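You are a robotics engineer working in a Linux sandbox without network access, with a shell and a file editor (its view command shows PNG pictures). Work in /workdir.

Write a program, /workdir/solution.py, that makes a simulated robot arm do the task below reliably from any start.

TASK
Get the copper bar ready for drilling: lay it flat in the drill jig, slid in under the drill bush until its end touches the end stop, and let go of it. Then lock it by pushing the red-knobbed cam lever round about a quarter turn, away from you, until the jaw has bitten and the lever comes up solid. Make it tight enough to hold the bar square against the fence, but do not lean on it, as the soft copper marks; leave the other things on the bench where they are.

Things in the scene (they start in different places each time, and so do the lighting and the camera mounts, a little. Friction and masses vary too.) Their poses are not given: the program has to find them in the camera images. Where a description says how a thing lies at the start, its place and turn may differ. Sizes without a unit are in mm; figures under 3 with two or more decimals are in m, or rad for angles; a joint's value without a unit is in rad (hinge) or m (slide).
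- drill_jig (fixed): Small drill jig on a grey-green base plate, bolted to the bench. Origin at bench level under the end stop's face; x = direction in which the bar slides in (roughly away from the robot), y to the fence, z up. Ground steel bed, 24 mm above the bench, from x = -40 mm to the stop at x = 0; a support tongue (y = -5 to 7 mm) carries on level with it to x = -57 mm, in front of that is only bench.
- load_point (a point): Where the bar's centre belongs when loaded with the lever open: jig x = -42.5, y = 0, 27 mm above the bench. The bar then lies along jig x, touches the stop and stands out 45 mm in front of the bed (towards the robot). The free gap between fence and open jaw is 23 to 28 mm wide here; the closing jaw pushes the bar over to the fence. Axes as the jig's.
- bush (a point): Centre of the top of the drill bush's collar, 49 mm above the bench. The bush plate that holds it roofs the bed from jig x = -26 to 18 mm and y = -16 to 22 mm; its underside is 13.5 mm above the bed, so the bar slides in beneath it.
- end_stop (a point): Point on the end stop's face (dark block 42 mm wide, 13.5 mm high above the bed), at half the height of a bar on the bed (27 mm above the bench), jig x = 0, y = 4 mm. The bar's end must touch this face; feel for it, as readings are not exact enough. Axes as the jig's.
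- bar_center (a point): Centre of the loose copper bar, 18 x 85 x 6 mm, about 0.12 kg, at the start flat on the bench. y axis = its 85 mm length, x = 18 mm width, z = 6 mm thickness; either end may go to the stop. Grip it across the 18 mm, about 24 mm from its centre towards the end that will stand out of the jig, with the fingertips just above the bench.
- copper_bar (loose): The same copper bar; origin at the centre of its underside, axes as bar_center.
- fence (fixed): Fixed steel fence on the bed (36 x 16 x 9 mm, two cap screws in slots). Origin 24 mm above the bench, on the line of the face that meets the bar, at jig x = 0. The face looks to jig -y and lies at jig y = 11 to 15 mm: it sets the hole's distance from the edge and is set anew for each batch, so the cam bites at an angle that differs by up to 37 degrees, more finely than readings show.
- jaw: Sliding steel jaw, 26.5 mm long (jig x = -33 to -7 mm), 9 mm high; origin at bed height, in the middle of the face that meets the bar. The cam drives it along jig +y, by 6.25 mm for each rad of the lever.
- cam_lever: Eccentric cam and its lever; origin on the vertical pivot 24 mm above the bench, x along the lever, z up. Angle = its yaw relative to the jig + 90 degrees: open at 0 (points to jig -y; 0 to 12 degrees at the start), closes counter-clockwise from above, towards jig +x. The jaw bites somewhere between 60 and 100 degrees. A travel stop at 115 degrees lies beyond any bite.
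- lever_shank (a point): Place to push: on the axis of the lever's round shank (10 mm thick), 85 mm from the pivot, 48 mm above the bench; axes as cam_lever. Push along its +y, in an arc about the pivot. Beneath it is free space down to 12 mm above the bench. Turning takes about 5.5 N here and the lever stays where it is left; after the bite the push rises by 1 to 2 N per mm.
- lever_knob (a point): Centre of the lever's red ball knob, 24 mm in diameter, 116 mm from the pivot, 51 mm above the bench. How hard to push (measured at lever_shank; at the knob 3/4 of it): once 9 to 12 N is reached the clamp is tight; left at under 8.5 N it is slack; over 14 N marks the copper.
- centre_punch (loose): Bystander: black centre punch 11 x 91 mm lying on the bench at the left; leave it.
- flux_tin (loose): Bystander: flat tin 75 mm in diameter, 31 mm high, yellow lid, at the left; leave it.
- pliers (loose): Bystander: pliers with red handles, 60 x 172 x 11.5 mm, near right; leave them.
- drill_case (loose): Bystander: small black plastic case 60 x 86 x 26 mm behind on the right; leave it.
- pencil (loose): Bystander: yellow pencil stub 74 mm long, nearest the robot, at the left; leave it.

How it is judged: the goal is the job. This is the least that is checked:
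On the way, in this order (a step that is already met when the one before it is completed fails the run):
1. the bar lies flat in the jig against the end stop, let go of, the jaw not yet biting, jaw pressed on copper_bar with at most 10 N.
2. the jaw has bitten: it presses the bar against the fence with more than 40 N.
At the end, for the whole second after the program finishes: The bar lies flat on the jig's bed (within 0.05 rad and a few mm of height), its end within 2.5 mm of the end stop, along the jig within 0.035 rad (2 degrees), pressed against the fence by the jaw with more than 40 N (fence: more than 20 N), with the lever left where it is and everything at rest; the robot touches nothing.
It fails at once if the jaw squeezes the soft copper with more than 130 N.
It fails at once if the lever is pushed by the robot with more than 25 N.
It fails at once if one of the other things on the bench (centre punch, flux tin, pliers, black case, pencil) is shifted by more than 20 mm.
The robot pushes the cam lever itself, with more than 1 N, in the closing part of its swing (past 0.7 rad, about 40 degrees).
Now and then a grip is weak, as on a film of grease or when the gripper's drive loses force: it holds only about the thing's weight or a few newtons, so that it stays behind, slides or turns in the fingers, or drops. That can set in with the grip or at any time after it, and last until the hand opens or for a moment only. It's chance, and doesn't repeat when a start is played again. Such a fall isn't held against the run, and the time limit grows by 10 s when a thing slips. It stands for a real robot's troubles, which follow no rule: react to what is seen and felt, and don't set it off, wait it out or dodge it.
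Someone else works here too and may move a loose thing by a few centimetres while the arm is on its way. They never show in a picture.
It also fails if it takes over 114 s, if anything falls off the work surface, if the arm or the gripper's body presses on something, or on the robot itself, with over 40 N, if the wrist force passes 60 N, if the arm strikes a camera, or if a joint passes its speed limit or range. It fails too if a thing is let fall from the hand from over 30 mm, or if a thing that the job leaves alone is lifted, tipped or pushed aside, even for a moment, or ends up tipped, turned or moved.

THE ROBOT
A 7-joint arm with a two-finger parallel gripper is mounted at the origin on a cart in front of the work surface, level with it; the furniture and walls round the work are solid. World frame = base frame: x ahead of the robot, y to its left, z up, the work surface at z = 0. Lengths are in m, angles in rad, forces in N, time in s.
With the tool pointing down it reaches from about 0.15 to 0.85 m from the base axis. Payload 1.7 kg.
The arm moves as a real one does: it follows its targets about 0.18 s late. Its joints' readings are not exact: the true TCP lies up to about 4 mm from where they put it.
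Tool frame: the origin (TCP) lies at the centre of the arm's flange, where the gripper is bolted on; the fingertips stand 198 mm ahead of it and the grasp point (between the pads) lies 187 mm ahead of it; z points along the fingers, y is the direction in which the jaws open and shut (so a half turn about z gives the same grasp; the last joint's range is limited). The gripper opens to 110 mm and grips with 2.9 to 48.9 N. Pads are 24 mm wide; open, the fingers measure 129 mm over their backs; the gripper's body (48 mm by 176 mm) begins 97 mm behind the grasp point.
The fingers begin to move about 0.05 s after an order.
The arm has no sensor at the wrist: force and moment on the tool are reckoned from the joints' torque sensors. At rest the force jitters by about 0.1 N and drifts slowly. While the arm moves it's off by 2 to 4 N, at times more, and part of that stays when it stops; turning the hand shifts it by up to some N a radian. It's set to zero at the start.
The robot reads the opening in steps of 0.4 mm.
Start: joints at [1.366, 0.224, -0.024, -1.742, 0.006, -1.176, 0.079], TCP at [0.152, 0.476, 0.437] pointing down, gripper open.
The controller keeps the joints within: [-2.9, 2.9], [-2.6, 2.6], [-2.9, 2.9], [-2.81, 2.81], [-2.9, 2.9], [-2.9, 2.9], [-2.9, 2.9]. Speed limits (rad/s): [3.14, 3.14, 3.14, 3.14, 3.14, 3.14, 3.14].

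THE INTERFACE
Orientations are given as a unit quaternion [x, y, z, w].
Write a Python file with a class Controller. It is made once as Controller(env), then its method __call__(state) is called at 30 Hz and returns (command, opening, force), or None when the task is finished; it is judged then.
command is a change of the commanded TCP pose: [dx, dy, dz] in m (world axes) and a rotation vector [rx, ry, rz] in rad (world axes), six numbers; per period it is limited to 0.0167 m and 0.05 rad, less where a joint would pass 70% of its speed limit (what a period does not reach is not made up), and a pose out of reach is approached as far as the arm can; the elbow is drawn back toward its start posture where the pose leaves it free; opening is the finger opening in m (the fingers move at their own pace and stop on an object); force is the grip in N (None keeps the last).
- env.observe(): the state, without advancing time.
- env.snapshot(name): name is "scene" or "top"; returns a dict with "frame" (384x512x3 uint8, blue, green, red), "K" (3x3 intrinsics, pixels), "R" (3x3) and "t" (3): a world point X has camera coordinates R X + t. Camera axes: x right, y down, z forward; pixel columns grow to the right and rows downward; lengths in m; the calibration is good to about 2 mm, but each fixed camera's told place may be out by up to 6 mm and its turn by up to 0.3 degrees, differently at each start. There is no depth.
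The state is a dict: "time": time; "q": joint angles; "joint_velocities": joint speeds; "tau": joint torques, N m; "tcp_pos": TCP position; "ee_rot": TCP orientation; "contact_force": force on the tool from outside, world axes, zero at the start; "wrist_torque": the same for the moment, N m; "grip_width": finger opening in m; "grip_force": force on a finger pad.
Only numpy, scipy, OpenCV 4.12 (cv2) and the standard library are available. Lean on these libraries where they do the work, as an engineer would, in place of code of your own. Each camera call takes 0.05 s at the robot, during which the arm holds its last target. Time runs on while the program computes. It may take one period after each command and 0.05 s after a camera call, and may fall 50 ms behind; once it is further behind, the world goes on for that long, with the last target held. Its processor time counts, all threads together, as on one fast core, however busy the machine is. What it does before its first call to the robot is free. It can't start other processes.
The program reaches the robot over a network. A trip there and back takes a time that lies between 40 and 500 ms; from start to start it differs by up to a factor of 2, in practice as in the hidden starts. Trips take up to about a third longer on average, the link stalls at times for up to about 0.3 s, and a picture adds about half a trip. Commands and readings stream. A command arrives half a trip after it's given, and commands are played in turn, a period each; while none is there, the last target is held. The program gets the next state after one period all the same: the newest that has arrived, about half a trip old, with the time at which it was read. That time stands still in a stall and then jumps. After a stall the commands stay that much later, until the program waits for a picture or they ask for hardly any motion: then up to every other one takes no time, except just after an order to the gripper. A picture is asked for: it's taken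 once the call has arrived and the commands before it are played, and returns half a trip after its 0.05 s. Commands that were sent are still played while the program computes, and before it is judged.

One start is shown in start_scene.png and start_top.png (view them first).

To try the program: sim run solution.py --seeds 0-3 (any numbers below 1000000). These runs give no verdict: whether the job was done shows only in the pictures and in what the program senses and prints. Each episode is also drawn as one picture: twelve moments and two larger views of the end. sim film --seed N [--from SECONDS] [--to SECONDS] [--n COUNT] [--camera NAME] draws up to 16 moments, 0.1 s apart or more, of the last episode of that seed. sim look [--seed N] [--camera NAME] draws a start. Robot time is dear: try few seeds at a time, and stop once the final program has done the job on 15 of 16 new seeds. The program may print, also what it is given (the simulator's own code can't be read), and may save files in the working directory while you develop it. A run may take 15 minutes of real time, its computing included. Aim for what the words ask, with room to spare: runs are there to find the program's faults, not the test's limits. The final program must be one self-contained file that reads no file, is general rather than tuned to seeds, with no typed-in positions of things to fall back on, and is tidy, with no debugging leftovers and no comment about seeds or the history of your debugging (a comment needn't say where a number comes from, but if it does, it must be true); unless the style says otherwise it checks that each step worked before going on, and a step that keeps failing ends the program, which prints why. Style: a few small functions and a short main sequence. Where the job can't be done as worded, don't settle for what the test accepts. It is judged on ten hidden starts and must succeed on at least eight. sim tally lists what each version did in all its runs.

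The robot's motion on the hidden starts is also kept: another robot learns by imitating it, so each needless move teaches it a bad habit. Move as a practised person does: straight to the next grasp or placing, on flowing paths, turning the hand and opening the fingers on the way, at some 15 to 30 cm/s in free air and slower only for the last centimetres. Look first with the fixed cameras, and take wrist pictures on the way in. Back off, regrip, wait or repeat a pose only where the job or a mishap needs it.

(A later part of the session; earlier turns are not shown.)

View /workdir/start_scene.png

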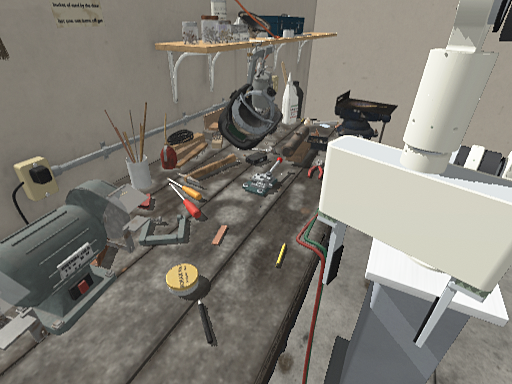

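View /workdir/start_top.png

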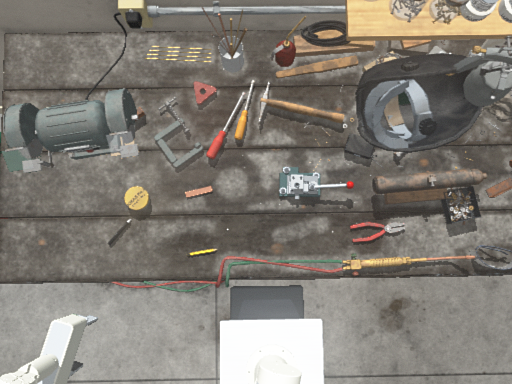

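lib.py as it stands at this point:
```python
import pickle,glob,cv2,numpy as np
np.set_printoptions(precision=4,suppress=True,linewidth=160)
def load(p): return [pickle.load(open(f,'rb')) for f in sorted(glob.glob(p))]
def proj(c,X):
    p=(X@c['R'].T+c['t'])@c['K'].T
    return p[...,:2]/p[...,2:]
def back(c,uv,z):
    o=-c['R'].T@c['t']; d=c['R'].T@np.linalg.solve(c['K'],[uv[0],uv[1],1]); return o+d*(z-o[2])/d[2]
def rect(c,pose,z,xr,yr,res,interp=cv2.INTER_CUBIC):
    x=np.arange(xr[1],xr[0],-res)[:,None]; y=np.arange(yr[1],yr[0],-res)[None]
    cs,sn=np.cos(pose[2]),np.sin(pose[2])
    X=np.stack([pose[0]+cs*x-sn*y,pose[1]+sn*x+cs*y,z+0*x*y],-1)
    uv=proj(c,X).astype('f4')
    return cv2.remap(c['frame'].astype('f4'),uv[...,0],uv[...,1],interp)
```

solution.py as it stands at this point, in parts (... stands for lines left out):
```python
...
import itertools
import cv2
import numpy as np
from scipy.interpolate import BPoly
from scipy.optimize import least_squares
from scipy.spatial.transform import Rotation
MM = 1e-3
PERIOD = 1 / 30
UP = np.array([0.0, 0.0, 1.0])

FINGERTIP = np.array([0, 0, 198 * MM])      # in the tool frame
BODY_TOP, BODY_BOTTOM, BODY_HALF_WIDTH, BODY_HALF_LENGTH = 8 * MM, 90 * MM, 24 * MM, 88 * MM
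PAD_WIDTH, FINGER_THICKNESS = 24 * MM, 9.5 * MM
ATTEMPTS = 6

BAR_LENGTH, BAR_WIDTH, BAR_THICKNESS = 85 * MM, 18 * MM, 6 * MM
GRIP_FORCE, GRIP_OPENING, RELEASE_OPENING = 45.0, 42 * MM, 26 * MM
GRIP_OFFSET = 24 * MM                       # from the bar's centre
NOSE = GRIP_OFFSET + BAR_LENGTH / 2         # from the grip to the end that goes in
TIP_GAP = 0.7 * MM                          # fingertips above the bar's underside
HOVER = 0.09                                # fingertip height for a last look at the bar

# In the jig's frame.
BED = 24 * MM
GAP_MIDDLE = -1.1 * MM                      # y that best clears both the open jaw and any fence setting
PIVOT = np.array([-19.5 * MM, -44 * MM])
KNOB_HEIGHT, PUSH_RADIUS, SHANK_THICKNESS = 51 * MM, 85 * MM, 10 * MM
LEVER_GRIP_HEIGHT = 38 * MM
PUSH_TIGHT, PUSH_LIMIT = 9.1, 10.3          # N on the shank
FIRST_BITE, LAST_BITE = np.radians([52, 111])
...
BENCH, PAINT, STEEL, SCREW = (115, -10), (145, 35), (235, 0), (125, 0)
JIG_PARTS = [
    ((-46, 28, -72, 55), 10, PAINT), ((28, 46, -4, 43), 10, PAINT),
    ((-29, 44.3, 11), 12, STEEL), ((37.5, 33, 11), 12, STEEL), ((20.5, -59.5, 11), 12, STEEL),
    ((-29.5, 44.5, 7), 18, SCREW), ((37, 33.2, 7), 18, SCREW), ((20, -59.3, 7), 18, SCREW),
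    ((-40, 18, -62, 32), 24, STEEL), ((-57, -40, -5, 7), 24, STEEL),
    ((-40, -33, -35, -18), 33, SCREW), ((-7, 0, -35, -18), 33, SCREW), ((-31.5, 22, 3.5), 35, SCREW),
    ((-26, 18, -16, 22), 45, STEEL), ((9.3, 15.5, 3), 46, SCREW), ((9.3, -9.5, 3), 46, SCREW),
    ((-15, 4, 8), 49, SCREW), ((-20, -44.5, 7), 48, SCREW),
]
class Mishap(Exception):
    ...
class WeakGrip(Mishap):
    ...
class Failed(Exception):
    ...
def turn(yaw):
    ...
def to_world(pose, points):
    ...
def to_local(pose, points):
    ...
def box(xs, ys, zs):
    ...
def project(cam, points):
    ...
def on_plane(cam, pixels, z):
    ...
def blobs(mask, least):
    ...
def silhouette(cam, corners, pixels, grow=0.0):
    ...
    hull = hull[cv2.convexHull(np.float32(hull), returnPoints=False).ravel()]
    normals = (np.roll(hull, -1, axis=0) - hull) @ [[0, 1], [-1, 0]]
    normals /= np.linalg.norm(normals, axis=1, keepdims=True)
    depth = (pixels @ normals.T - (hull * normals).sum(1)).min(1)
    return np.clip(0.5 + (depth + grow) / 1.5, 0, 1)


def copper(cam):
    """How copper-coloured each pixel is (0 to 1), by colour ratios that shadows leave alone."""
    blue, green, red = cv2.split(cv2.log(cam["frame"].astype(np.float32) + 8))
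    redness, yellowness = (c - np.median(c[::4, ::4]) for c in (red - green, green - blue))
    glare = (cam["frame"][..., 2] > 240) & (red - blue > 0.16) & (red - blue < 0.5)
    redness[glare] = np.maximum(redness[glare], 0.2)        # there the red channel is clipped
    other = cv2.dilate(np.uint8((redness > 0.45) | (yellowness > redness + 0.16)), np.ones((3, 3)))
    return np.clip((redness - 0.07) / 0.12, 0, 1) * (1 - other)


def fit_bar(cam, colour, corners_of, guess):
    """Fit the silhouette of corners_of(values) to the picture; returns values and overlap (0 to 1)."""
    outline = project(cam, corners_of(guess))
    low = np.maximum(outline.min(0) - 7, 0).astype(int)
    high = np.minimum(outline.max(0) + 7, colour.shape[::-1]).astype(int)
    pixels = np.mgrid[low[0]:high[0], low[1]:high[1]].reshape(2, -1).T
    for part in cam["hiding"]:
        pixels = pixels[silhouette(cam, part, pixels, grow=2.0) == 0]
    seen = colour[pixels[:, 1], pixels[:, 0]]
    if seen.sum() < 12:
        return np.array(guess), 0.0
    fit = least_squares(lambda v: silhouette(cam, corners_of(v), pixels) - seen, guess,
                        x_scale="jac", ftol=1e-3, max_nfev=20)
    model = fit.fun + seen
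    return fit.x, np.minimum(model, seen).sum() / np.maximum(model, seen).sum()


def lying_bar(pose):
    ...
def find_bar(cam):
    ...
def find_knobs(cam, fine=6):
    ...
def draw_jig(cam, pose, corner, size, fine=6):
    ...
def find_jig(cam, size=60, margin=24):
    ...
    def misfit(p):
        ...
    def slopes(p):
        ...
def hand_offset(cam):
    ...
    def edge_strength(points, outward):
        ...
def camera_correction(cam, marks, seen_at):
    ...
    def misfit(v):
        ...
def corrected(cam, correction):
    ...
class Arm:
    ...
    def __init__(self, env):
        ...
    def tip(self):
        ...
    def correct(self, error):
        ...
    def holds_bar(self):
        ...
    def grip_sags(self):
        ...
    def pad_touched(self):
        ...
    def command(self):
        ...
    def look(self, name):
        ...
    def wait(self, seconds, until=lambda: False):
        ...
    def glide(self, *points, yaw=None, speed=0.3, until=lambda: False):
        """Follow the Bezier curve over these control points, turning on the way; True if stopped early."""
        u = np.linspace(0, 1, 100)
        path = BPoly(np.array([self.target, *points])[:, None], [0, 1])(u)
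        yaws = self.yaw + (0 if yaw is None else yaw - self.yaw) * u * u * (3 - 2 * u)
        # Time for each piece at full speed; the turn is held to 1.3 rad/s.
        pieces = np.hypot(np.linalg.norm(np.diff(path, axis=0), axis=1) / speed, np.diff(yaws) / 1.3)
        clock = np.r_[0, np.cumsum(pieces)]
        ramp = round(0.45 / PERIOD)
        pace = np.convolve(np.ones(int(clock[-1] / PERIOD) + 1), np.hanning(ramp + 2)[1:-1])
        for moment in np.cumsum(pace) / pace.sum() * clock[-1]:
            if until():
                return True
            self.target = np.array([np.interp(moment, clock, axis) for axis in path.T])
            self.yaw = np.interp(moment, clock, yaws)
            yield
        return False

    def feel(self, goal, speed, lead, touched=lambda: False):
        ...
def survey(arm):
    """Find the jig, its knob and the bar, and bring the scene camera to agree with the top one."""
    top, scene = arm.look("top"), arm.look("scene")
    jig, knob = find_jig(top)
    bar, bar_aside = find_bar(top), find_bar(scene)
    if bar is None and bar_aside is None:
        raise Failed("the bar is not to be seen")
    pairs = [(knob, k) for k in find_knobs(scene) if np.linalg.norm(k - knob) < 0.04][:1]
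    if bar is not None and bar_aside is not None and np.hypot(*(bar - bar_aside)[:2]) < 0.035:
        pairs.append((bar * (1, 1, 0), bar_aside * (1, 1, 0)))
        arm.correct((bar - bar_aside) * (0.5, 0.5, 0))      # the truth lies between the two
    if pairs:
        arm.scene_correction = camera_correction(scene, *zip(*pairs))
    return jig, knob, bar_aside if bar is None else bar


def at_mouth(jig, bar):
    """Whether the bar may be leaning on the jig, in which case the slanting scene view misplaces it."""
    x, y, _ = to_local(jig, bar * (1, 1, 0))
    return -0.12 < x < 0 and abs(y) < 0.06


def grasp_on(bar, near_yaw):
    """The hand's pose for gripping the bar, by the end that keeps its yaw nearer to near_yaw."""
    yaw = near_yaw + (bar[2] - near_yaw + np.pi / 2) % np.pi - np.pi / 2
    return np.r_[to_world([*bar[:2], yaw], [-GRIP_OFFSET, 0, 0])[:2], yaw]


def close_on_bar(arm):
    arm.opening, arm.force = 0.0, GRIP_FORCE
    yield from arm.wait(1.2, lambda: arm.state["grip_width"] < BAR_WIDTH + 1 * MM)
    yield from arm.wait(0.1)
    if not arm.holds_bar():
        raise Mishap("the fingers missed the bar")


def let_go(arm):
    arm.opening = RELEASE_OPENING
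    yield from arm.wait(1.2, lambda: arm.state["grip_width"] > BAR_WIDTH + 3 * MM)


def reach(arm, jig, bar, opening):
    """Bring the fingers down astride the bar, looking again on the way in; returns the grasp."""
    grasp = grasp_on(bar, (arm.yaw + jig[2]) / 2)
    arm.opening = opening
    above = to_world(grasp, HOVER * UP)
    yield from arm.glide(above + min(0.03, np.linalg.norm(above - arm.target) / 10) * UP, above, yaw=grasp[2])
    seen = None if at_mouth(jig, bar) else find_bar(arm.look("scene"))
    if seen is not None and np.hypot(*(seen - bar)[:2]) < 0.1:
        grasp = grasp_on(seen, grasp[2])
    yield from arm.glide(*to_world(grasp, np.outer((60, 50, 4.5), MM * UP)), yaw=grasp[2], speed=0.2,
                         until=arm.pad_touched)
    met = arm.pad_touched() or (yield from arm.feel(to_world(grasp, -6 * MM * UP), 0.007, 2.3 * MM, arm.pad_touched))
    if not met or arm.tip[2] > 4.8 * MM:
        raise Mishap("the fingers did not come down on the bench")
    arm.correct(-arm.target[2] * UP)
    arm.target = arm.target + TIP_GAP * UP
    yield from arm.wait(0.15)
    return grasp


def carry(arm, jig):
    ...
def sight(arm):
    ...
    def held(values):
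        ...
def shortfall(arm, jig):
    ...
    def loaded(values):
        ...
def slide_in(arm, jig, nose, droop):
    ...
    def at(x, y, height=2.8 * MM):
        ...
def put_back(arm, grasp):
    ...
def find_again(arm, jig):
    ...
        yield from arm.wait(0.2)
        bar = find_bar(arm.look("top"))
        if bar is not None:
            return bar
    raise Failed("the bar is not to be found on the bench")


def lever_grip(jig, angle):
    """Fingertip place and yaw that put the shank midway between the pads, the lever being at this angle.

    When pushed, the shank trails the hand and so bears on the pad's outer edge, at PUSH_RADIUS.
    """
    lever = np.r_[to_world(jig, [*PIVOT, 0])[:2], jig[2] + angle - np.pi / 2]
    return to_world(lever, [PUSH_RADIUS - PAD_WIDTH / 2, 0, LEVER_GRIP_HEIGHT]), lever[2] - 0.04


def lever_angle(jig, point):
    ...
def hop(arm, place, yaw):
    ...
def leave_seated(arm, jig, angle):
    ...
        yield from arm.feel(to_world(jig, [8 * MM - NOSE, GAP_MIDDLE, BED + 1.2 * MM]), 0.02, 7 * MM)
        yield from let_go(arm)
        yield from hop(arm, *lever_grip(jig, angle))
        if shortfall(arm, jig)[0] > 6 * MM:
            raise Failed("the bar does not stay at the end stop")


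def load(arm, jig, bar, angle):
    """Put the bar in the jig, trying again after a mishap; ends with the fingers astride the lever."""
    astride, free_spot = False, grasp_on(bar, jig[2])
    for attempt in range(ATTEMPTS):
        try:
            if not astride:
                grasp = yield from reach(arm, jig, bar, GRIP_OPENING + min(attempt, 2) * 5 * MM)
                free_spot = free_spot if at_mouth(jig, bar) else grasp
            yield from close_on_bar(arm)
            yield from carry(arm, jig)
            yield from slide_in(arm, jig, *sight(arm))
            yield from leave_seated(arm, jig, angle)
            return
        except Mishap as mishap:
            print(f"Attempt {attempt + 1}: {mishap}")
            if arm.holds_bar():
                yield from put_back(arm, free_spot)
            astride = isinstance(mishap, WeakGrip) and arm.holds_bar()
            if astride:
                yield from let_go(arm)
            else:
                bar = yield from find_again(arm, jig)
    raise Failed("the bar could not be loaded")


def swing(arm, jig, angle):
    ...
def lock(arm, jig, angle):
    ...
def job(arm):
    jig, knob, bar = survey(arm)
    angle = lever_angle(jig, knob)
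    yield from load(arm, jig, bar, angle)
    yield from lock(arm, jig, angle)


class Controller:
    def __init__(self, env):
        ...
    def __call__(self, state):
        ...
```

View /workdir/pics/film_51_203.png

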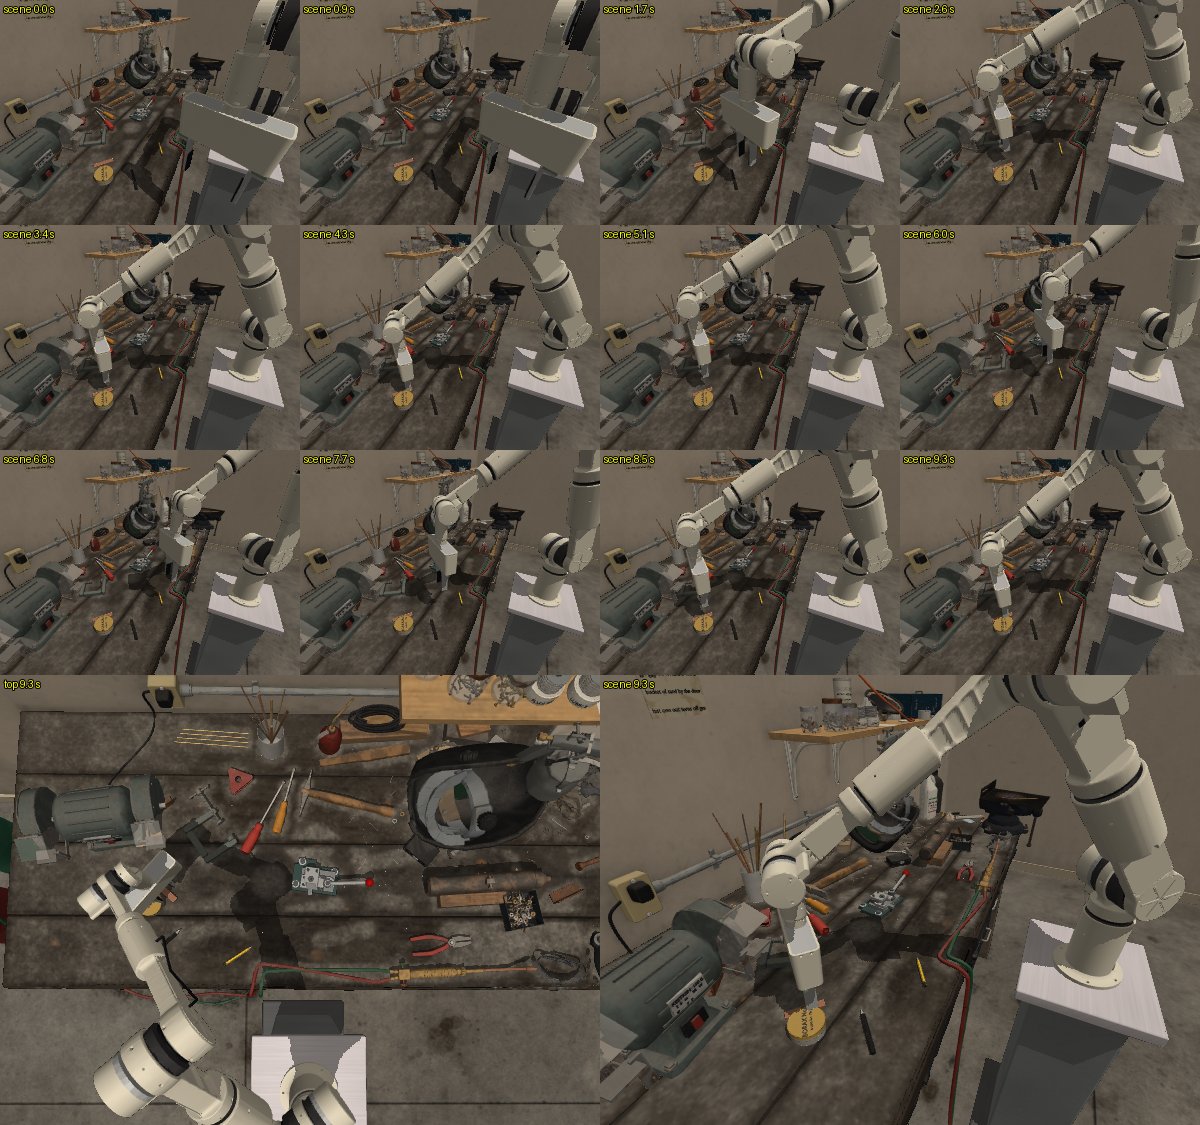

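```bash
cd /workdir; cat > stop.py <<'E'
_f=find_again
def find_again(arm,jig):
    yield from _f(arm,jig)
    raise Failed('dev stop')
E
(cat solution.py; echo "RUN='e8'"; cat stop.py wrap.py) > dev.py; sim run dev.py --seeds 203 | grep -v drawn
cat > t13.py <<'E'
from lib import *
import solution as S
e=load('d/e8*')[0]; print([(p['name'],p['tag'],S.find_bar(p)) for p in e['pics']])
ims=[]
for p in e['pics']:
    u=proj(p,np.r_[S.find_bar(e['pics'][0])[:2],0]).astype(int); ims.append(cv2.resize(p['frame'][u[1]-35:u[1]+35,u[0]-35:u[0]+35],None,fx=5,fy=5,interpolation=0))
cv2.imwrite('pics/b.png',np.hstack(ims))
I=[]
for f in sorted(glob.glob('pics/look_*'))[:30]:
    fr=cv2.imread(f); b,g,r=cv2.split(cv2.log(fr.astype('f4')+8))
    red,yel=(c-np.median(c[::4,::4]) for c in (r-g,g-b))
    col=(red>.45)|(yel>red+.2)&(yel>.2)|(red<-.12)
    v=fr.max(2); dark=(v<0.62*np.median(v))&(r-b-np.median(r-b)<-.05)
    k=np.ones((2,2),'u1')
    o=fr//2; o[cv2.morphologyEx(np.uint8(col),cv2.MORPH_OPEN,k)>0]=(0,255,0); o[cv2.morphologyEx(np.uint8(dark),cv2.MORPH_OPEN,k)>0]=(255,0,255)
    I.append(cv2.resize(o[125:265,100:390],None,fx=1.3,fy=1.3,interpolation=0))
cv2.imwrite('pics/a.png',np.vstack([np.hstack(I[i:i+5]) for i in range(0,30,5)]))
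E
python t13.py
```

View /workdir/pics/b.png

View /workdir/pics/a.png

```text
seed 203: ran (8.1 s, 0.1 s of it while the program computed)
  peaks (forces smoothed over 0.04 s; joint_speed as a share of its limit): {'wrist_N': 10.83, 'joint_speed': 0.23}; upsets: ['copper_bar was moved 23 mm at 2.1 s']
  printed:
    Attempt 1: the fingers did not come down on the bench
    Giving up: dev stop
    d/e8_5975.pkl
1 run
[('top', 'survey', array([0.5632, 0.4013, 0.8651])), ('scene', 'survey', array([0.5748, 0.3892, 0.8625])), ('scene', 'reach', None), ('scene', 'find_again', None), ('top', 'find_again', array([0.5531, 0.4218, 0.8694]))]
```

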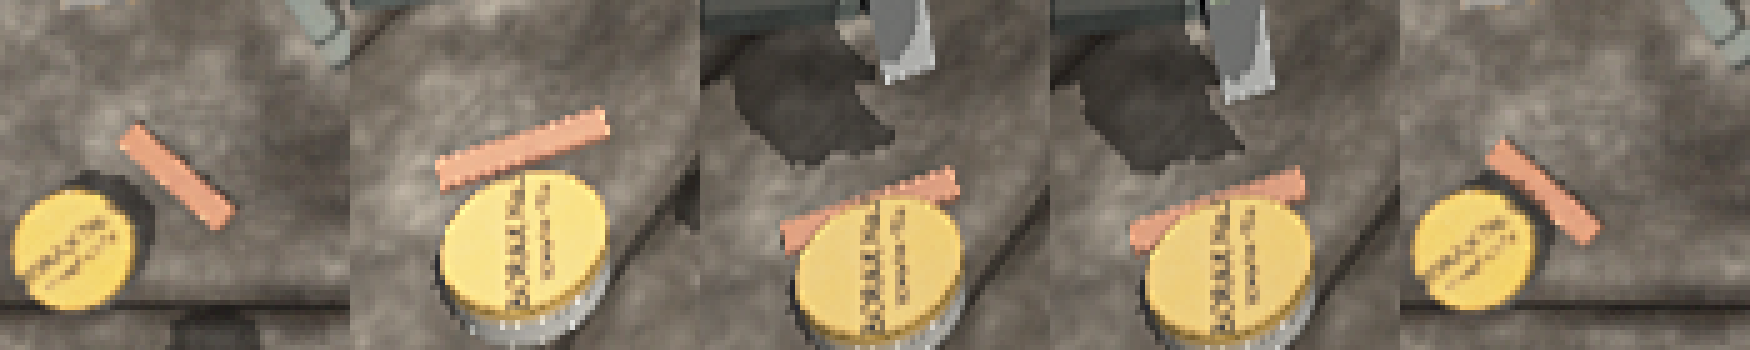

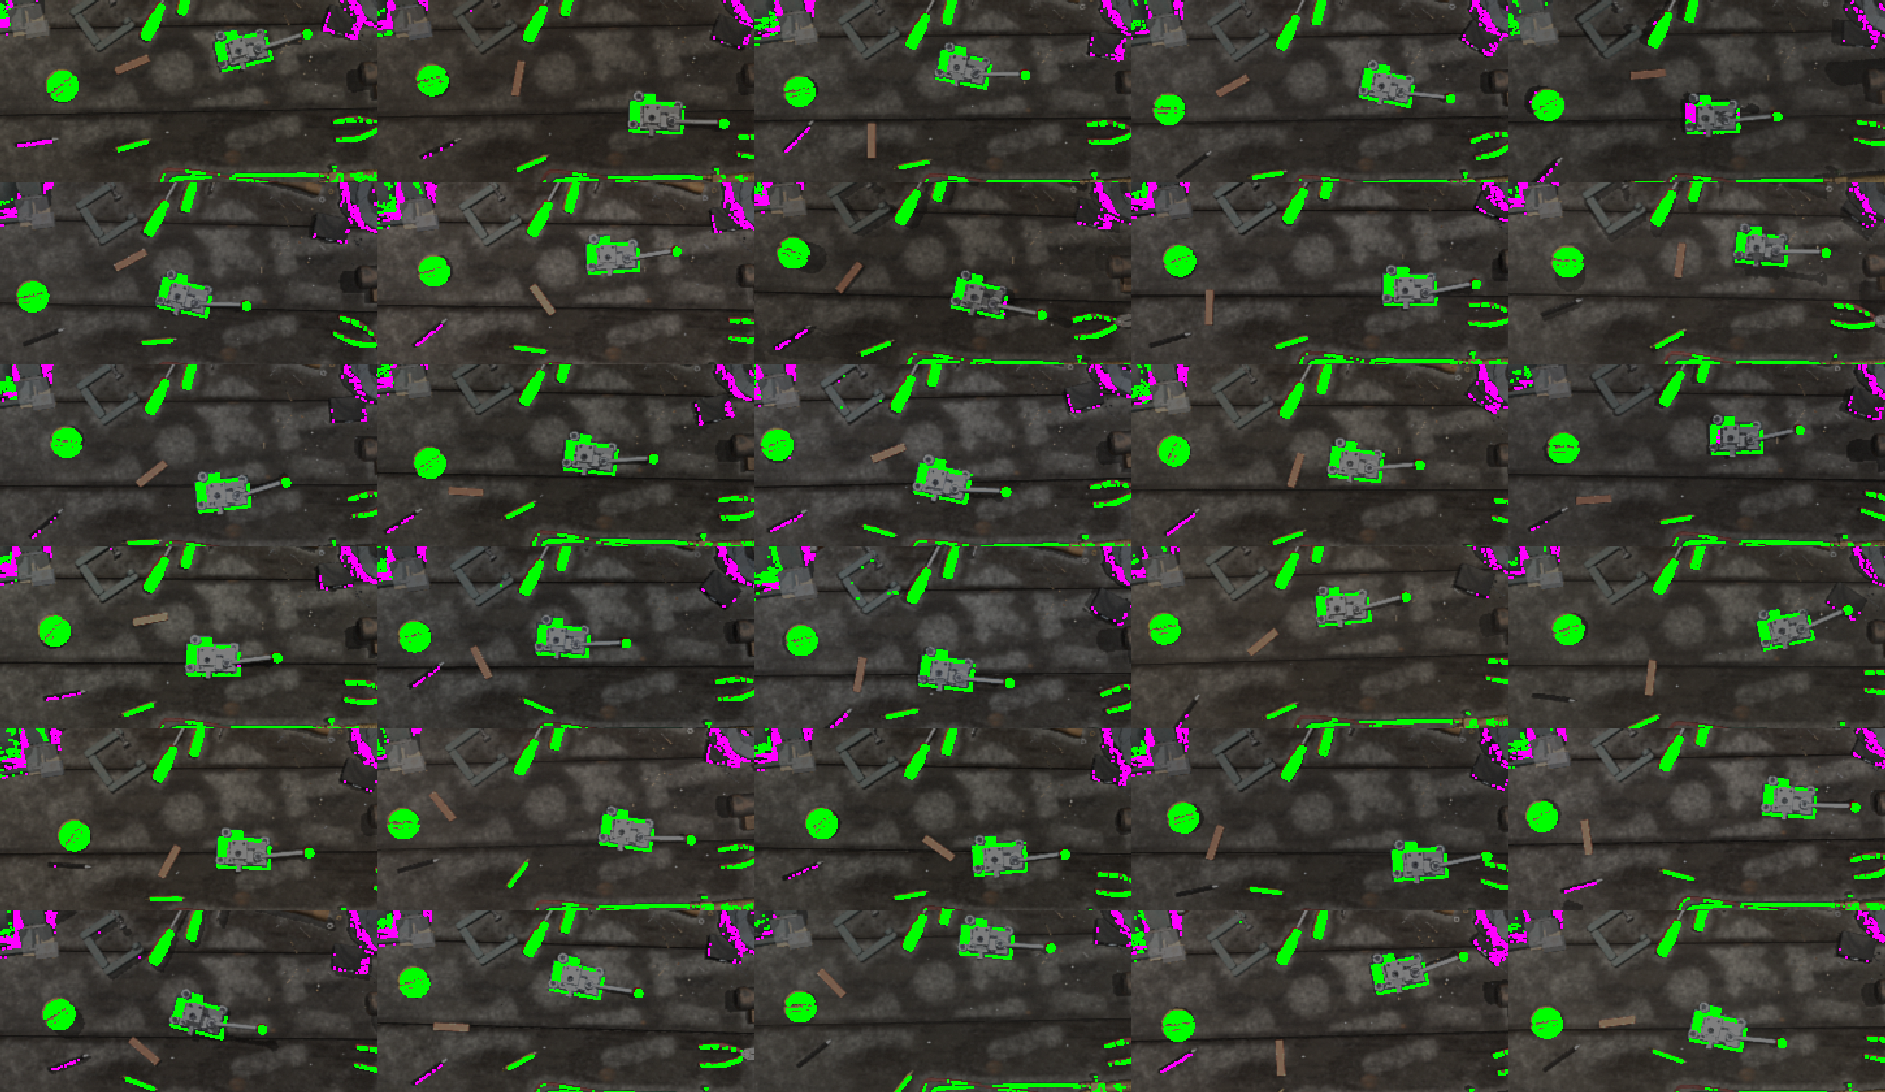

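```bash
cd /workdir; cp solution.py d/v1.py; python - <<'E'
s=open('solution.py').read()
def rep(a,b,n=1):
    global s
    assert s.count(a)==n,(a,s.count(a))
    s=s.replace(a,b)
def between(a,b,new):
    global s
    s=s[:s.index(a)]+new+s[s.index(b):]
between("def copper(","def fit_bar",'''def tints(frame):
    """Each pixel's redness and yellowness against the picture's usual ones; shadows leave these alone."""
    blue, green, red = cv2.split(cv2.log(frame.astype(np.float32) + 8))
    return [tint - np.median(tint[::4, ::4]) for tint in (red - green, green - blue)]


def copper(cam):
    """How copper-coloured each pixel is (0 to 1); NaN on red and yellow things, which may hide the bar."""
    frame = cam["frame"]
    redness, yellowness = tints(frame)
    glare = (frame[..., 2] > 240) & (frame[..., 0] > 145) & (frame[..., 0] < 0.845 * frame[..., 2])
    redness[glare] = np.maximum(redness[glare], 0.2)        # there the red channel is clipped
    other = cv2.dilate(np.uint8((redness > 0.45) | (yellowness > redness + 0.16)), np.ones((3, 3)))
    return np.where(other, np.nan, np.clip((redness - 0.07) / 0.12, 0, 1))


def find_things(cam):
    """Points on the coloured or black things on the bench, which the fingers must keep clear of."""
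    redness, yellowness = tints(cam["frame"])
    bright = cam["frame"].max(2)
    black = (bright < 0.78 * cv2.medianBlur(bright, 15)) & (cv2.blur(redness + yellowness, (3, 3)) < -0.025)
    coloured = (redness > 0.45) | (redness < -0.08) | (yellowness > np.maximum(redness, 0) + 0.2)
    mask = cv2.morphologyEx(np.uint8(black | coloured), cv2.MORPH_OPEN, np.ones((2, 2)))
    points = []
    for blob in blobs(mask, 14):
        broad = min(cv2.minAreaRect(np.int32(blob))[1]) > 15
        points.append(on_plane(cam, blob, TIN_HEIGHT if broad else 8 * MM))
    return np.vstack(points)


''')
rep('''    for part in cam["hiding"]:''','''    pixels = pixels[np.isfinite(colour[pixels[:, 1], pixels[:, 0]])]
    for part in cam["hiding"]:''')
rep('''HOVER = 0.09  ''','''TIN_HEIGHT = 31 * MM
HOVER = 0.09  ''')
rep('''        yaws = self.yaw + (0 if yaw is None else yaw - self.yaw) * u * u * (3 - 2 * u)
        # Time for each piece at full speed; the turn is held to 1.3 rad/s.
        pieces = np.hypot(np.linalg.norm(np.diff(path, axis=0), axis=1) / speed, np.diff(yaws) / 1.3)
''','''        steps = np.diff(path, axis=0)
        across = np.r_[0, np.cumsum(np.hypot(*steps.T[:2]) + 1e-9)]
        yaws = self.yaw + (0 if yaw is None else yaw - self.yaw) * across / across[-1]
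        # Time for each piece at full speed; the turn is held to 1.3 rad/s.
        pieces = np.hypot(np.linalg.norm(steps, axis=1) / speed, np.diff(yaws) / 1.3)
''')
rep('''"""Find the jig, its knob and the bar, and bring''','''"""Find the jig, its knob, the bar and the other things, and bring''')
rep("return jig, knob, bar_aside if bar is None else bar","return jig, knob, bar_aside if bar is None else bar, find_things(top)")
between("def grasp_on","def close_on_bar",'''def locate(arm, jig):
    """Where the bar lies now; if the scene camera cannot tell, the arm moves out of the top one's way."""
    bar = find_bar(arm.look("scene"))
    if bar is not None and not at_mouth(jig, bar):
        return bar
    for bearing in np.arctan2(jig[1], jig[0]) + np.array([0.55, -0.55]):
        yield from arm.glide(turn(bearing).apply([0.38, 0, 0.14]))
        yield from arm.wait(0.2)
        bar = find_bar(arm.look("top"))
        if bar is not None:
            return bar
    raise Failed("the bar is not to be found on the bench")


def nearest_yaw(yaw, near):
    """Of yaw and its half turns, the one nearest to `near`."""
    return near + (yaw - near + np.pi / 2) % np.pi - np.pi / 2


def grasp_on(bar, near):
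    """The hand's pose for gripping the bar, by the end that keeps its yaw nearer to `near`."""
    yaw = nearest_yaw(bar[2], near)
    return np.r_[to_world([*bar[:2], yaw], [-GRIP_OFFSET, 0, 0])[:2], yaw]


def room(things, grasp, opening):
    """The least distance from the open fingers to any of the things."""
    x, y, _ = np.abs(to_local(grasp, things)).T
    return np.hypot(np.maximum(x - PAD_WIDTH / 2, 0), np.maximum(y - opening / 2 - FINGER_THICKNESS, 0)).min()


''')
between("def reach(","def carry",'''def approach(arm, jig, bar):
    """Go to above the bar and look again, as it may have been moved meanwhile."""
    grasp = grasp_on(bar, (arm.yaw + jig[2]) / 2)
    arm.opening = GRIP_OPENING
    yield from arm.glide(to_world(grasp, (HOVER + 0.03) * UP), to_world(grasp, HOVER * UP), yaw=grasp[2])
    return (yield from locate(arm, jig))


def descend(arm, grasp, opening):
    """Bring the open fingers down at a grasp, feeling for the bench, and stop just above it."""
    arm.opening = opening
    arch = min(0.06, 0.2 * np.hypot(*(arm.target - grasp)[:2]) + 0.03 * abs(arm.yaw - grasp[2]))
    yield from arm.glide(*to_world(grasp, np.outer((0.06 + arch, 0.05 + arch, 4.5 * MM), UP)), yaw=grasp[2], speed=0.2,
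                         until=arm.pad_touched)
    met = arm.pad_touched() or (yield from arm.feel(to_world(grasp, -6 * MM * UP), 0.007, 2.3 * MM, arm.pad_touched))
    if not met or arm.tip[2] > 4.8 * MM:
        raise Mishap("the fingers did not come down on the bench")
    arm.correct(-arm.target[2] * UP)
    arm.target = arm.target + TIP_GAP * UP
    yield from arm.wait(0.15)


def rise(arm):
    yield from arm.glide(arm.target + max(HOVER - arm.target[2], 0.01) * UP)


def reach(arm, jig, things, bar, opening):
    """Bring the fingers astride the bar; returns the grasp.

    A bar with no room for a finger beside it is first taken by its ends and drawn clear.
    """
    grasp = grasp_on(bar, np.clip(arm.yaw, jig[2] - 1.2, jig[2] + 2.2))
    endwise = np.r_[bar[:2], nearest_yaw(bar[2] + np.pi / 2, (grasp[2] + jig[2]) / 2)]
    if not at_mouth(jig, bar) and room(things, grasp, opening) < min(5 * MM, room(things, endwise, END_OPENING)):
        shift = max((turn(grasp[2]).apply([0, side * 0.03, 0]) for side in (-1, 1)),
                    key=lambda s: room(things, grasp + s, opening))
        yield from descend(arm, endwise, END_OPENING)
        arm.opening = 0.0
        yield from arm.wait(0.4)
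        yield from arm.glide(arm.target + shift + 1 * MM * UP, speed=0.1)
        arm.opening = END_OPENING
        yield from arm.wait(0.3)
        yield from rise(arm)
        grasp = grasp_on((yield from locate(arm, jig)), grasp[2])
    yield from descend(arm, grasp, opening)
    return grasp


''')
between("def find_again","def lever_grip","")
rep("GRIP_FORCE, GRIP_OPENING, RELEASE_OPENING = 45.0, 42 * MM, 26 * MM","GRIP_FORCE = 45.0\nGRIP_OPENING, RELEASE_OPENING, END_OPENING = 42 * MM, 26 * MM, 106 * MM")
rep("def load(arm, jig, bar, angle):","def load(arm, jig, things, bar, angle):")
rep("reach(arm, jig, bar, GRIP_OPENING + min(attempt, 2) * 5 * MM)","reach(arm, jig, things, bar, GRIP_OPENING + min(attempt, 2) * 4 * MM)")
rep('''            if astride:
                yield from let_go(arm)
            else:
                bar = yield from find_again(arm, jig)
''','''            if astride:
                yield from let_go(arm)
            else:
                arm.opening = max(arm.opening, GRIP_OPENING)
                yield from rise(arm)
                bar = yield from locate(arm, jig)
''')
rep('''    jig, knob, bar = survey(arm)
    angle = lever_angle(jig, knob)
    yield from load(arm, jig, bar, angle)
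''','''    jig, knob, bar, things = survey(arm)
    angle = lever_angle(jig, knob)
    bar = yield from approach(arm, jig, bar)
    yield from load(arm, jig, things, bar, angle)
''')
open('solution.py','w').write(s)
E
cat > t14.py <<'E'
from lib import *
import solution as S,time
D=load('d/g*.pkl'); I=[]
C=[dict(D[0]['top'],frame=cv2.imread(f),hiding=[]) for f in sorted(glob.glob('pics/look_*'))[:28]]+[e['pics'][0] for e in load('d/e[78]*')]
for c in C:
    t=time.process_time(); T=S.find_things(c); t=time.process_time()-t; b=S.find_bar(c); print(round(1e3*S.room(T,S.grasp_on(b,.6),.042)),end=' ')
    o=c['frame']//2; u=proj(c,T).round().astype(int); o[u[:,1],u[:,0]]=(0,255,0)
    I.append(cv2.resize(o[125:265,100:390],None,fx=1.3,fy=1.3,interpolation=0))
print(t)
cv2.imwrite('pics/a.png',np.vstack([np.hstack(I[i:i+5]) for i in range(0,35,5)]))
e=load('d/e8*')[0]; print([S.find_bar(p) for p in e['pics']]); b=S.find_bar(e['pics'][-1]); T=S.find_things(e['pics'][0]); print(S.room(T,S.grasp_on(b,.6),.042),S.room(T,b+[0,0,np.pi/2],.106))
import importlib.util,sys; sys.path.insert(0,'d'); import v1
for e in load('d/e[3-7]*'):
    for p in e['pics'][:3]:
        a,b=S.find_bar(p),v1.find_bar(p)
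        if (a is None)!=(b is None) or (a is not None and np.abs(a-b)[:2].max()>5e-4): print('diff',p['name'],a,b)
E
OMP_NUM_THREADS=1 python t14.py
```

View /workdir/pics/a.png

```text
20 80 44 12 30 27 71 65 87 92 95 63 35 53 81 32 78 61 91 53 38 34 33 32 58 31 65 24 32 24 42 107 93 50 8 0.021314489999999964
[array([0.5632, 0.4013, 0.8651]), array([0.5747, 0.3893, 0.8647]), None, array([ 0.5517,  0.4197, -2.2766]), array([0.5531, 0.4218, 0.8694])]
0.0 0.0
diff scene [0.4458 0.1655 3.0464] [0.4467 0.1654 3.0468]
```

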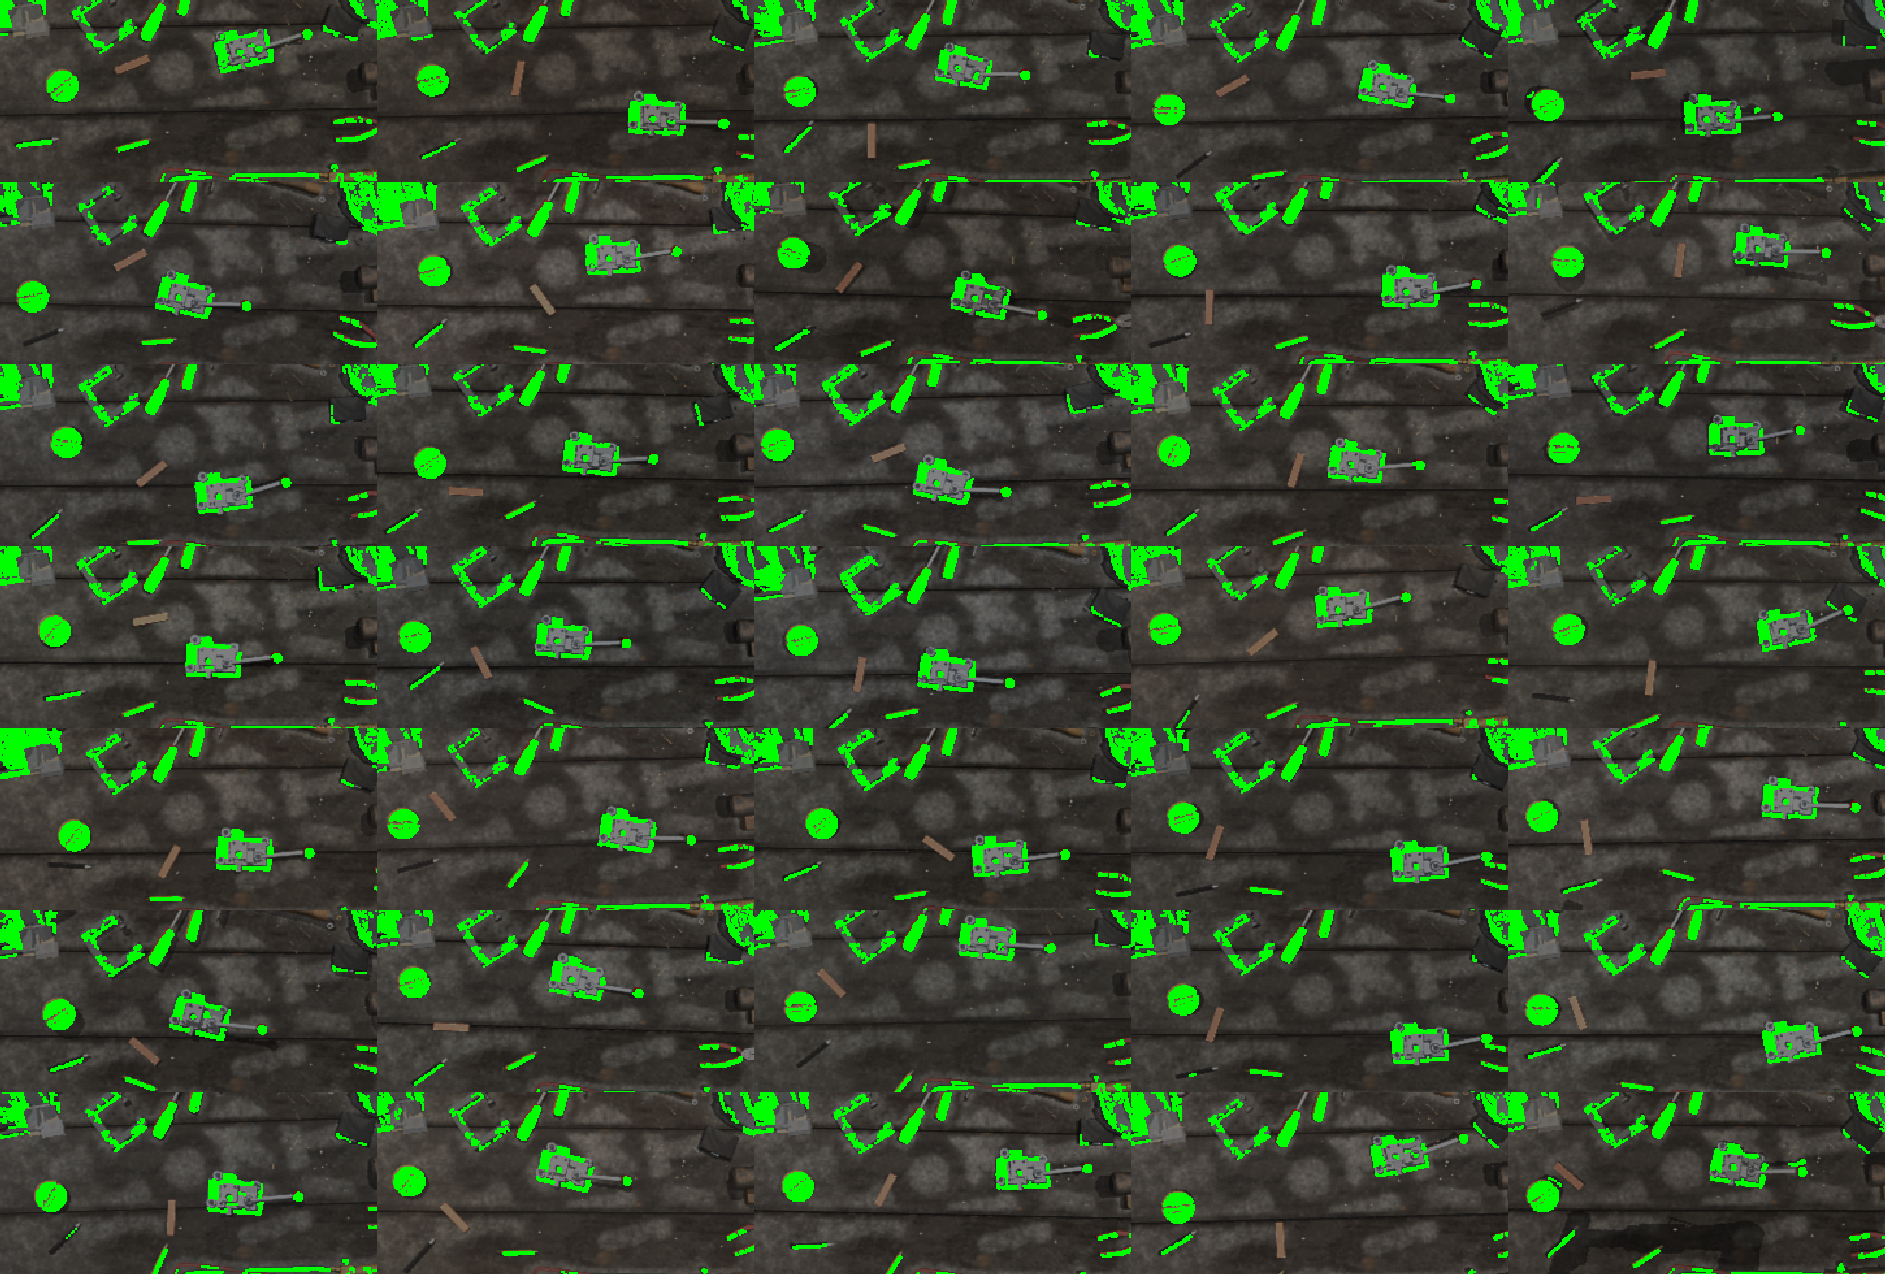

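```bash
cd /workdir; python - <<'E'
s=open('solution.py').read()
def rep(a,b,n=1):
    global s
    assert s.count(a)==n,(a,s.count(a))
    s=s.replace(a,b)
def between(a,b,new):
    global s
    s=s[:s.index(a)]+new+s[s.index(b):]
between("def room","def close_on_bar",'''def room(things, grasp, opening, closed=BAR_WIDTH):
    """The least distance from any of the things to the ground the fingers cover as they close."""
    x, y, _ = np.abs(to_local(grasp, things)).T
    beside = y - np.clip(y, closed / 2, opening / 2 + FINGER_THICKNESS)
    return np.hypot(np.maximum(x - PAD_WIDTH / 2, 0), beside).min()


''')
rep('''    if not at_mouth(jig, bar) and room(things, grasp, opening) < min(5 * MM, room(things, endwise, END_OPENING)):
''','''    cramped = room(things, grasp, opening) < min(5 * MM, room(things, endwise, END_OPENING, BAR_LENGTH))
    if cramped and not at_mouth(jig, bar):
''')
rep("(bright < 0.78 * cv2.medianBlur(bright, 15)) & (cv2.blur(redness + yellowness, (3, 3)) < -0.025)","(bright < 0.86 * cv2.medianBlur(bright, 15)) & (cv2.blur(redness + yellowness, (3, 3)) < -0.025)")
open('solution.py','w').write(s)
E
sed -i 's/b+\[0,0,np.pi\/2\],.106)/b+[0,0,np.pi\/2],.106,.085)/' t14.py; python t14.py | head -3; sim run solution.py --seeds 203
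```

View /workdir/pics/a.png

```text
20 80 44 12 30 27 71 65 87 92 95 63 33 53 81 32 78 61 91 53 38 34 33 32 58 31 65 24 32 24 42 107 93 50 8 0.021727739999999773
[array([0.5632, 0.4013, 0.8651]), array([0.5747, 0.3893, 0.8647]), None, array([ 0.5517,  0.4197, -2.2766]), array([0.5531, 0.4218, 0.8694])]
0.0 0.017116797929779073
seed 203: ran (30.39 s, 0.12 s of it while the program computed)
  peaks (forces smoothed over 0.04 s; joint_speed as a share of its limit): {'wrist_N': 13.62, 'joint_speed': 0.38}; upsets: ['copper_bar was moved 23 mm at 2.2 s']
  printed:
    Locked at 93 degrees
seed 203 drawn, picture: /workdir/pics/film_53_203.png
1 run
```

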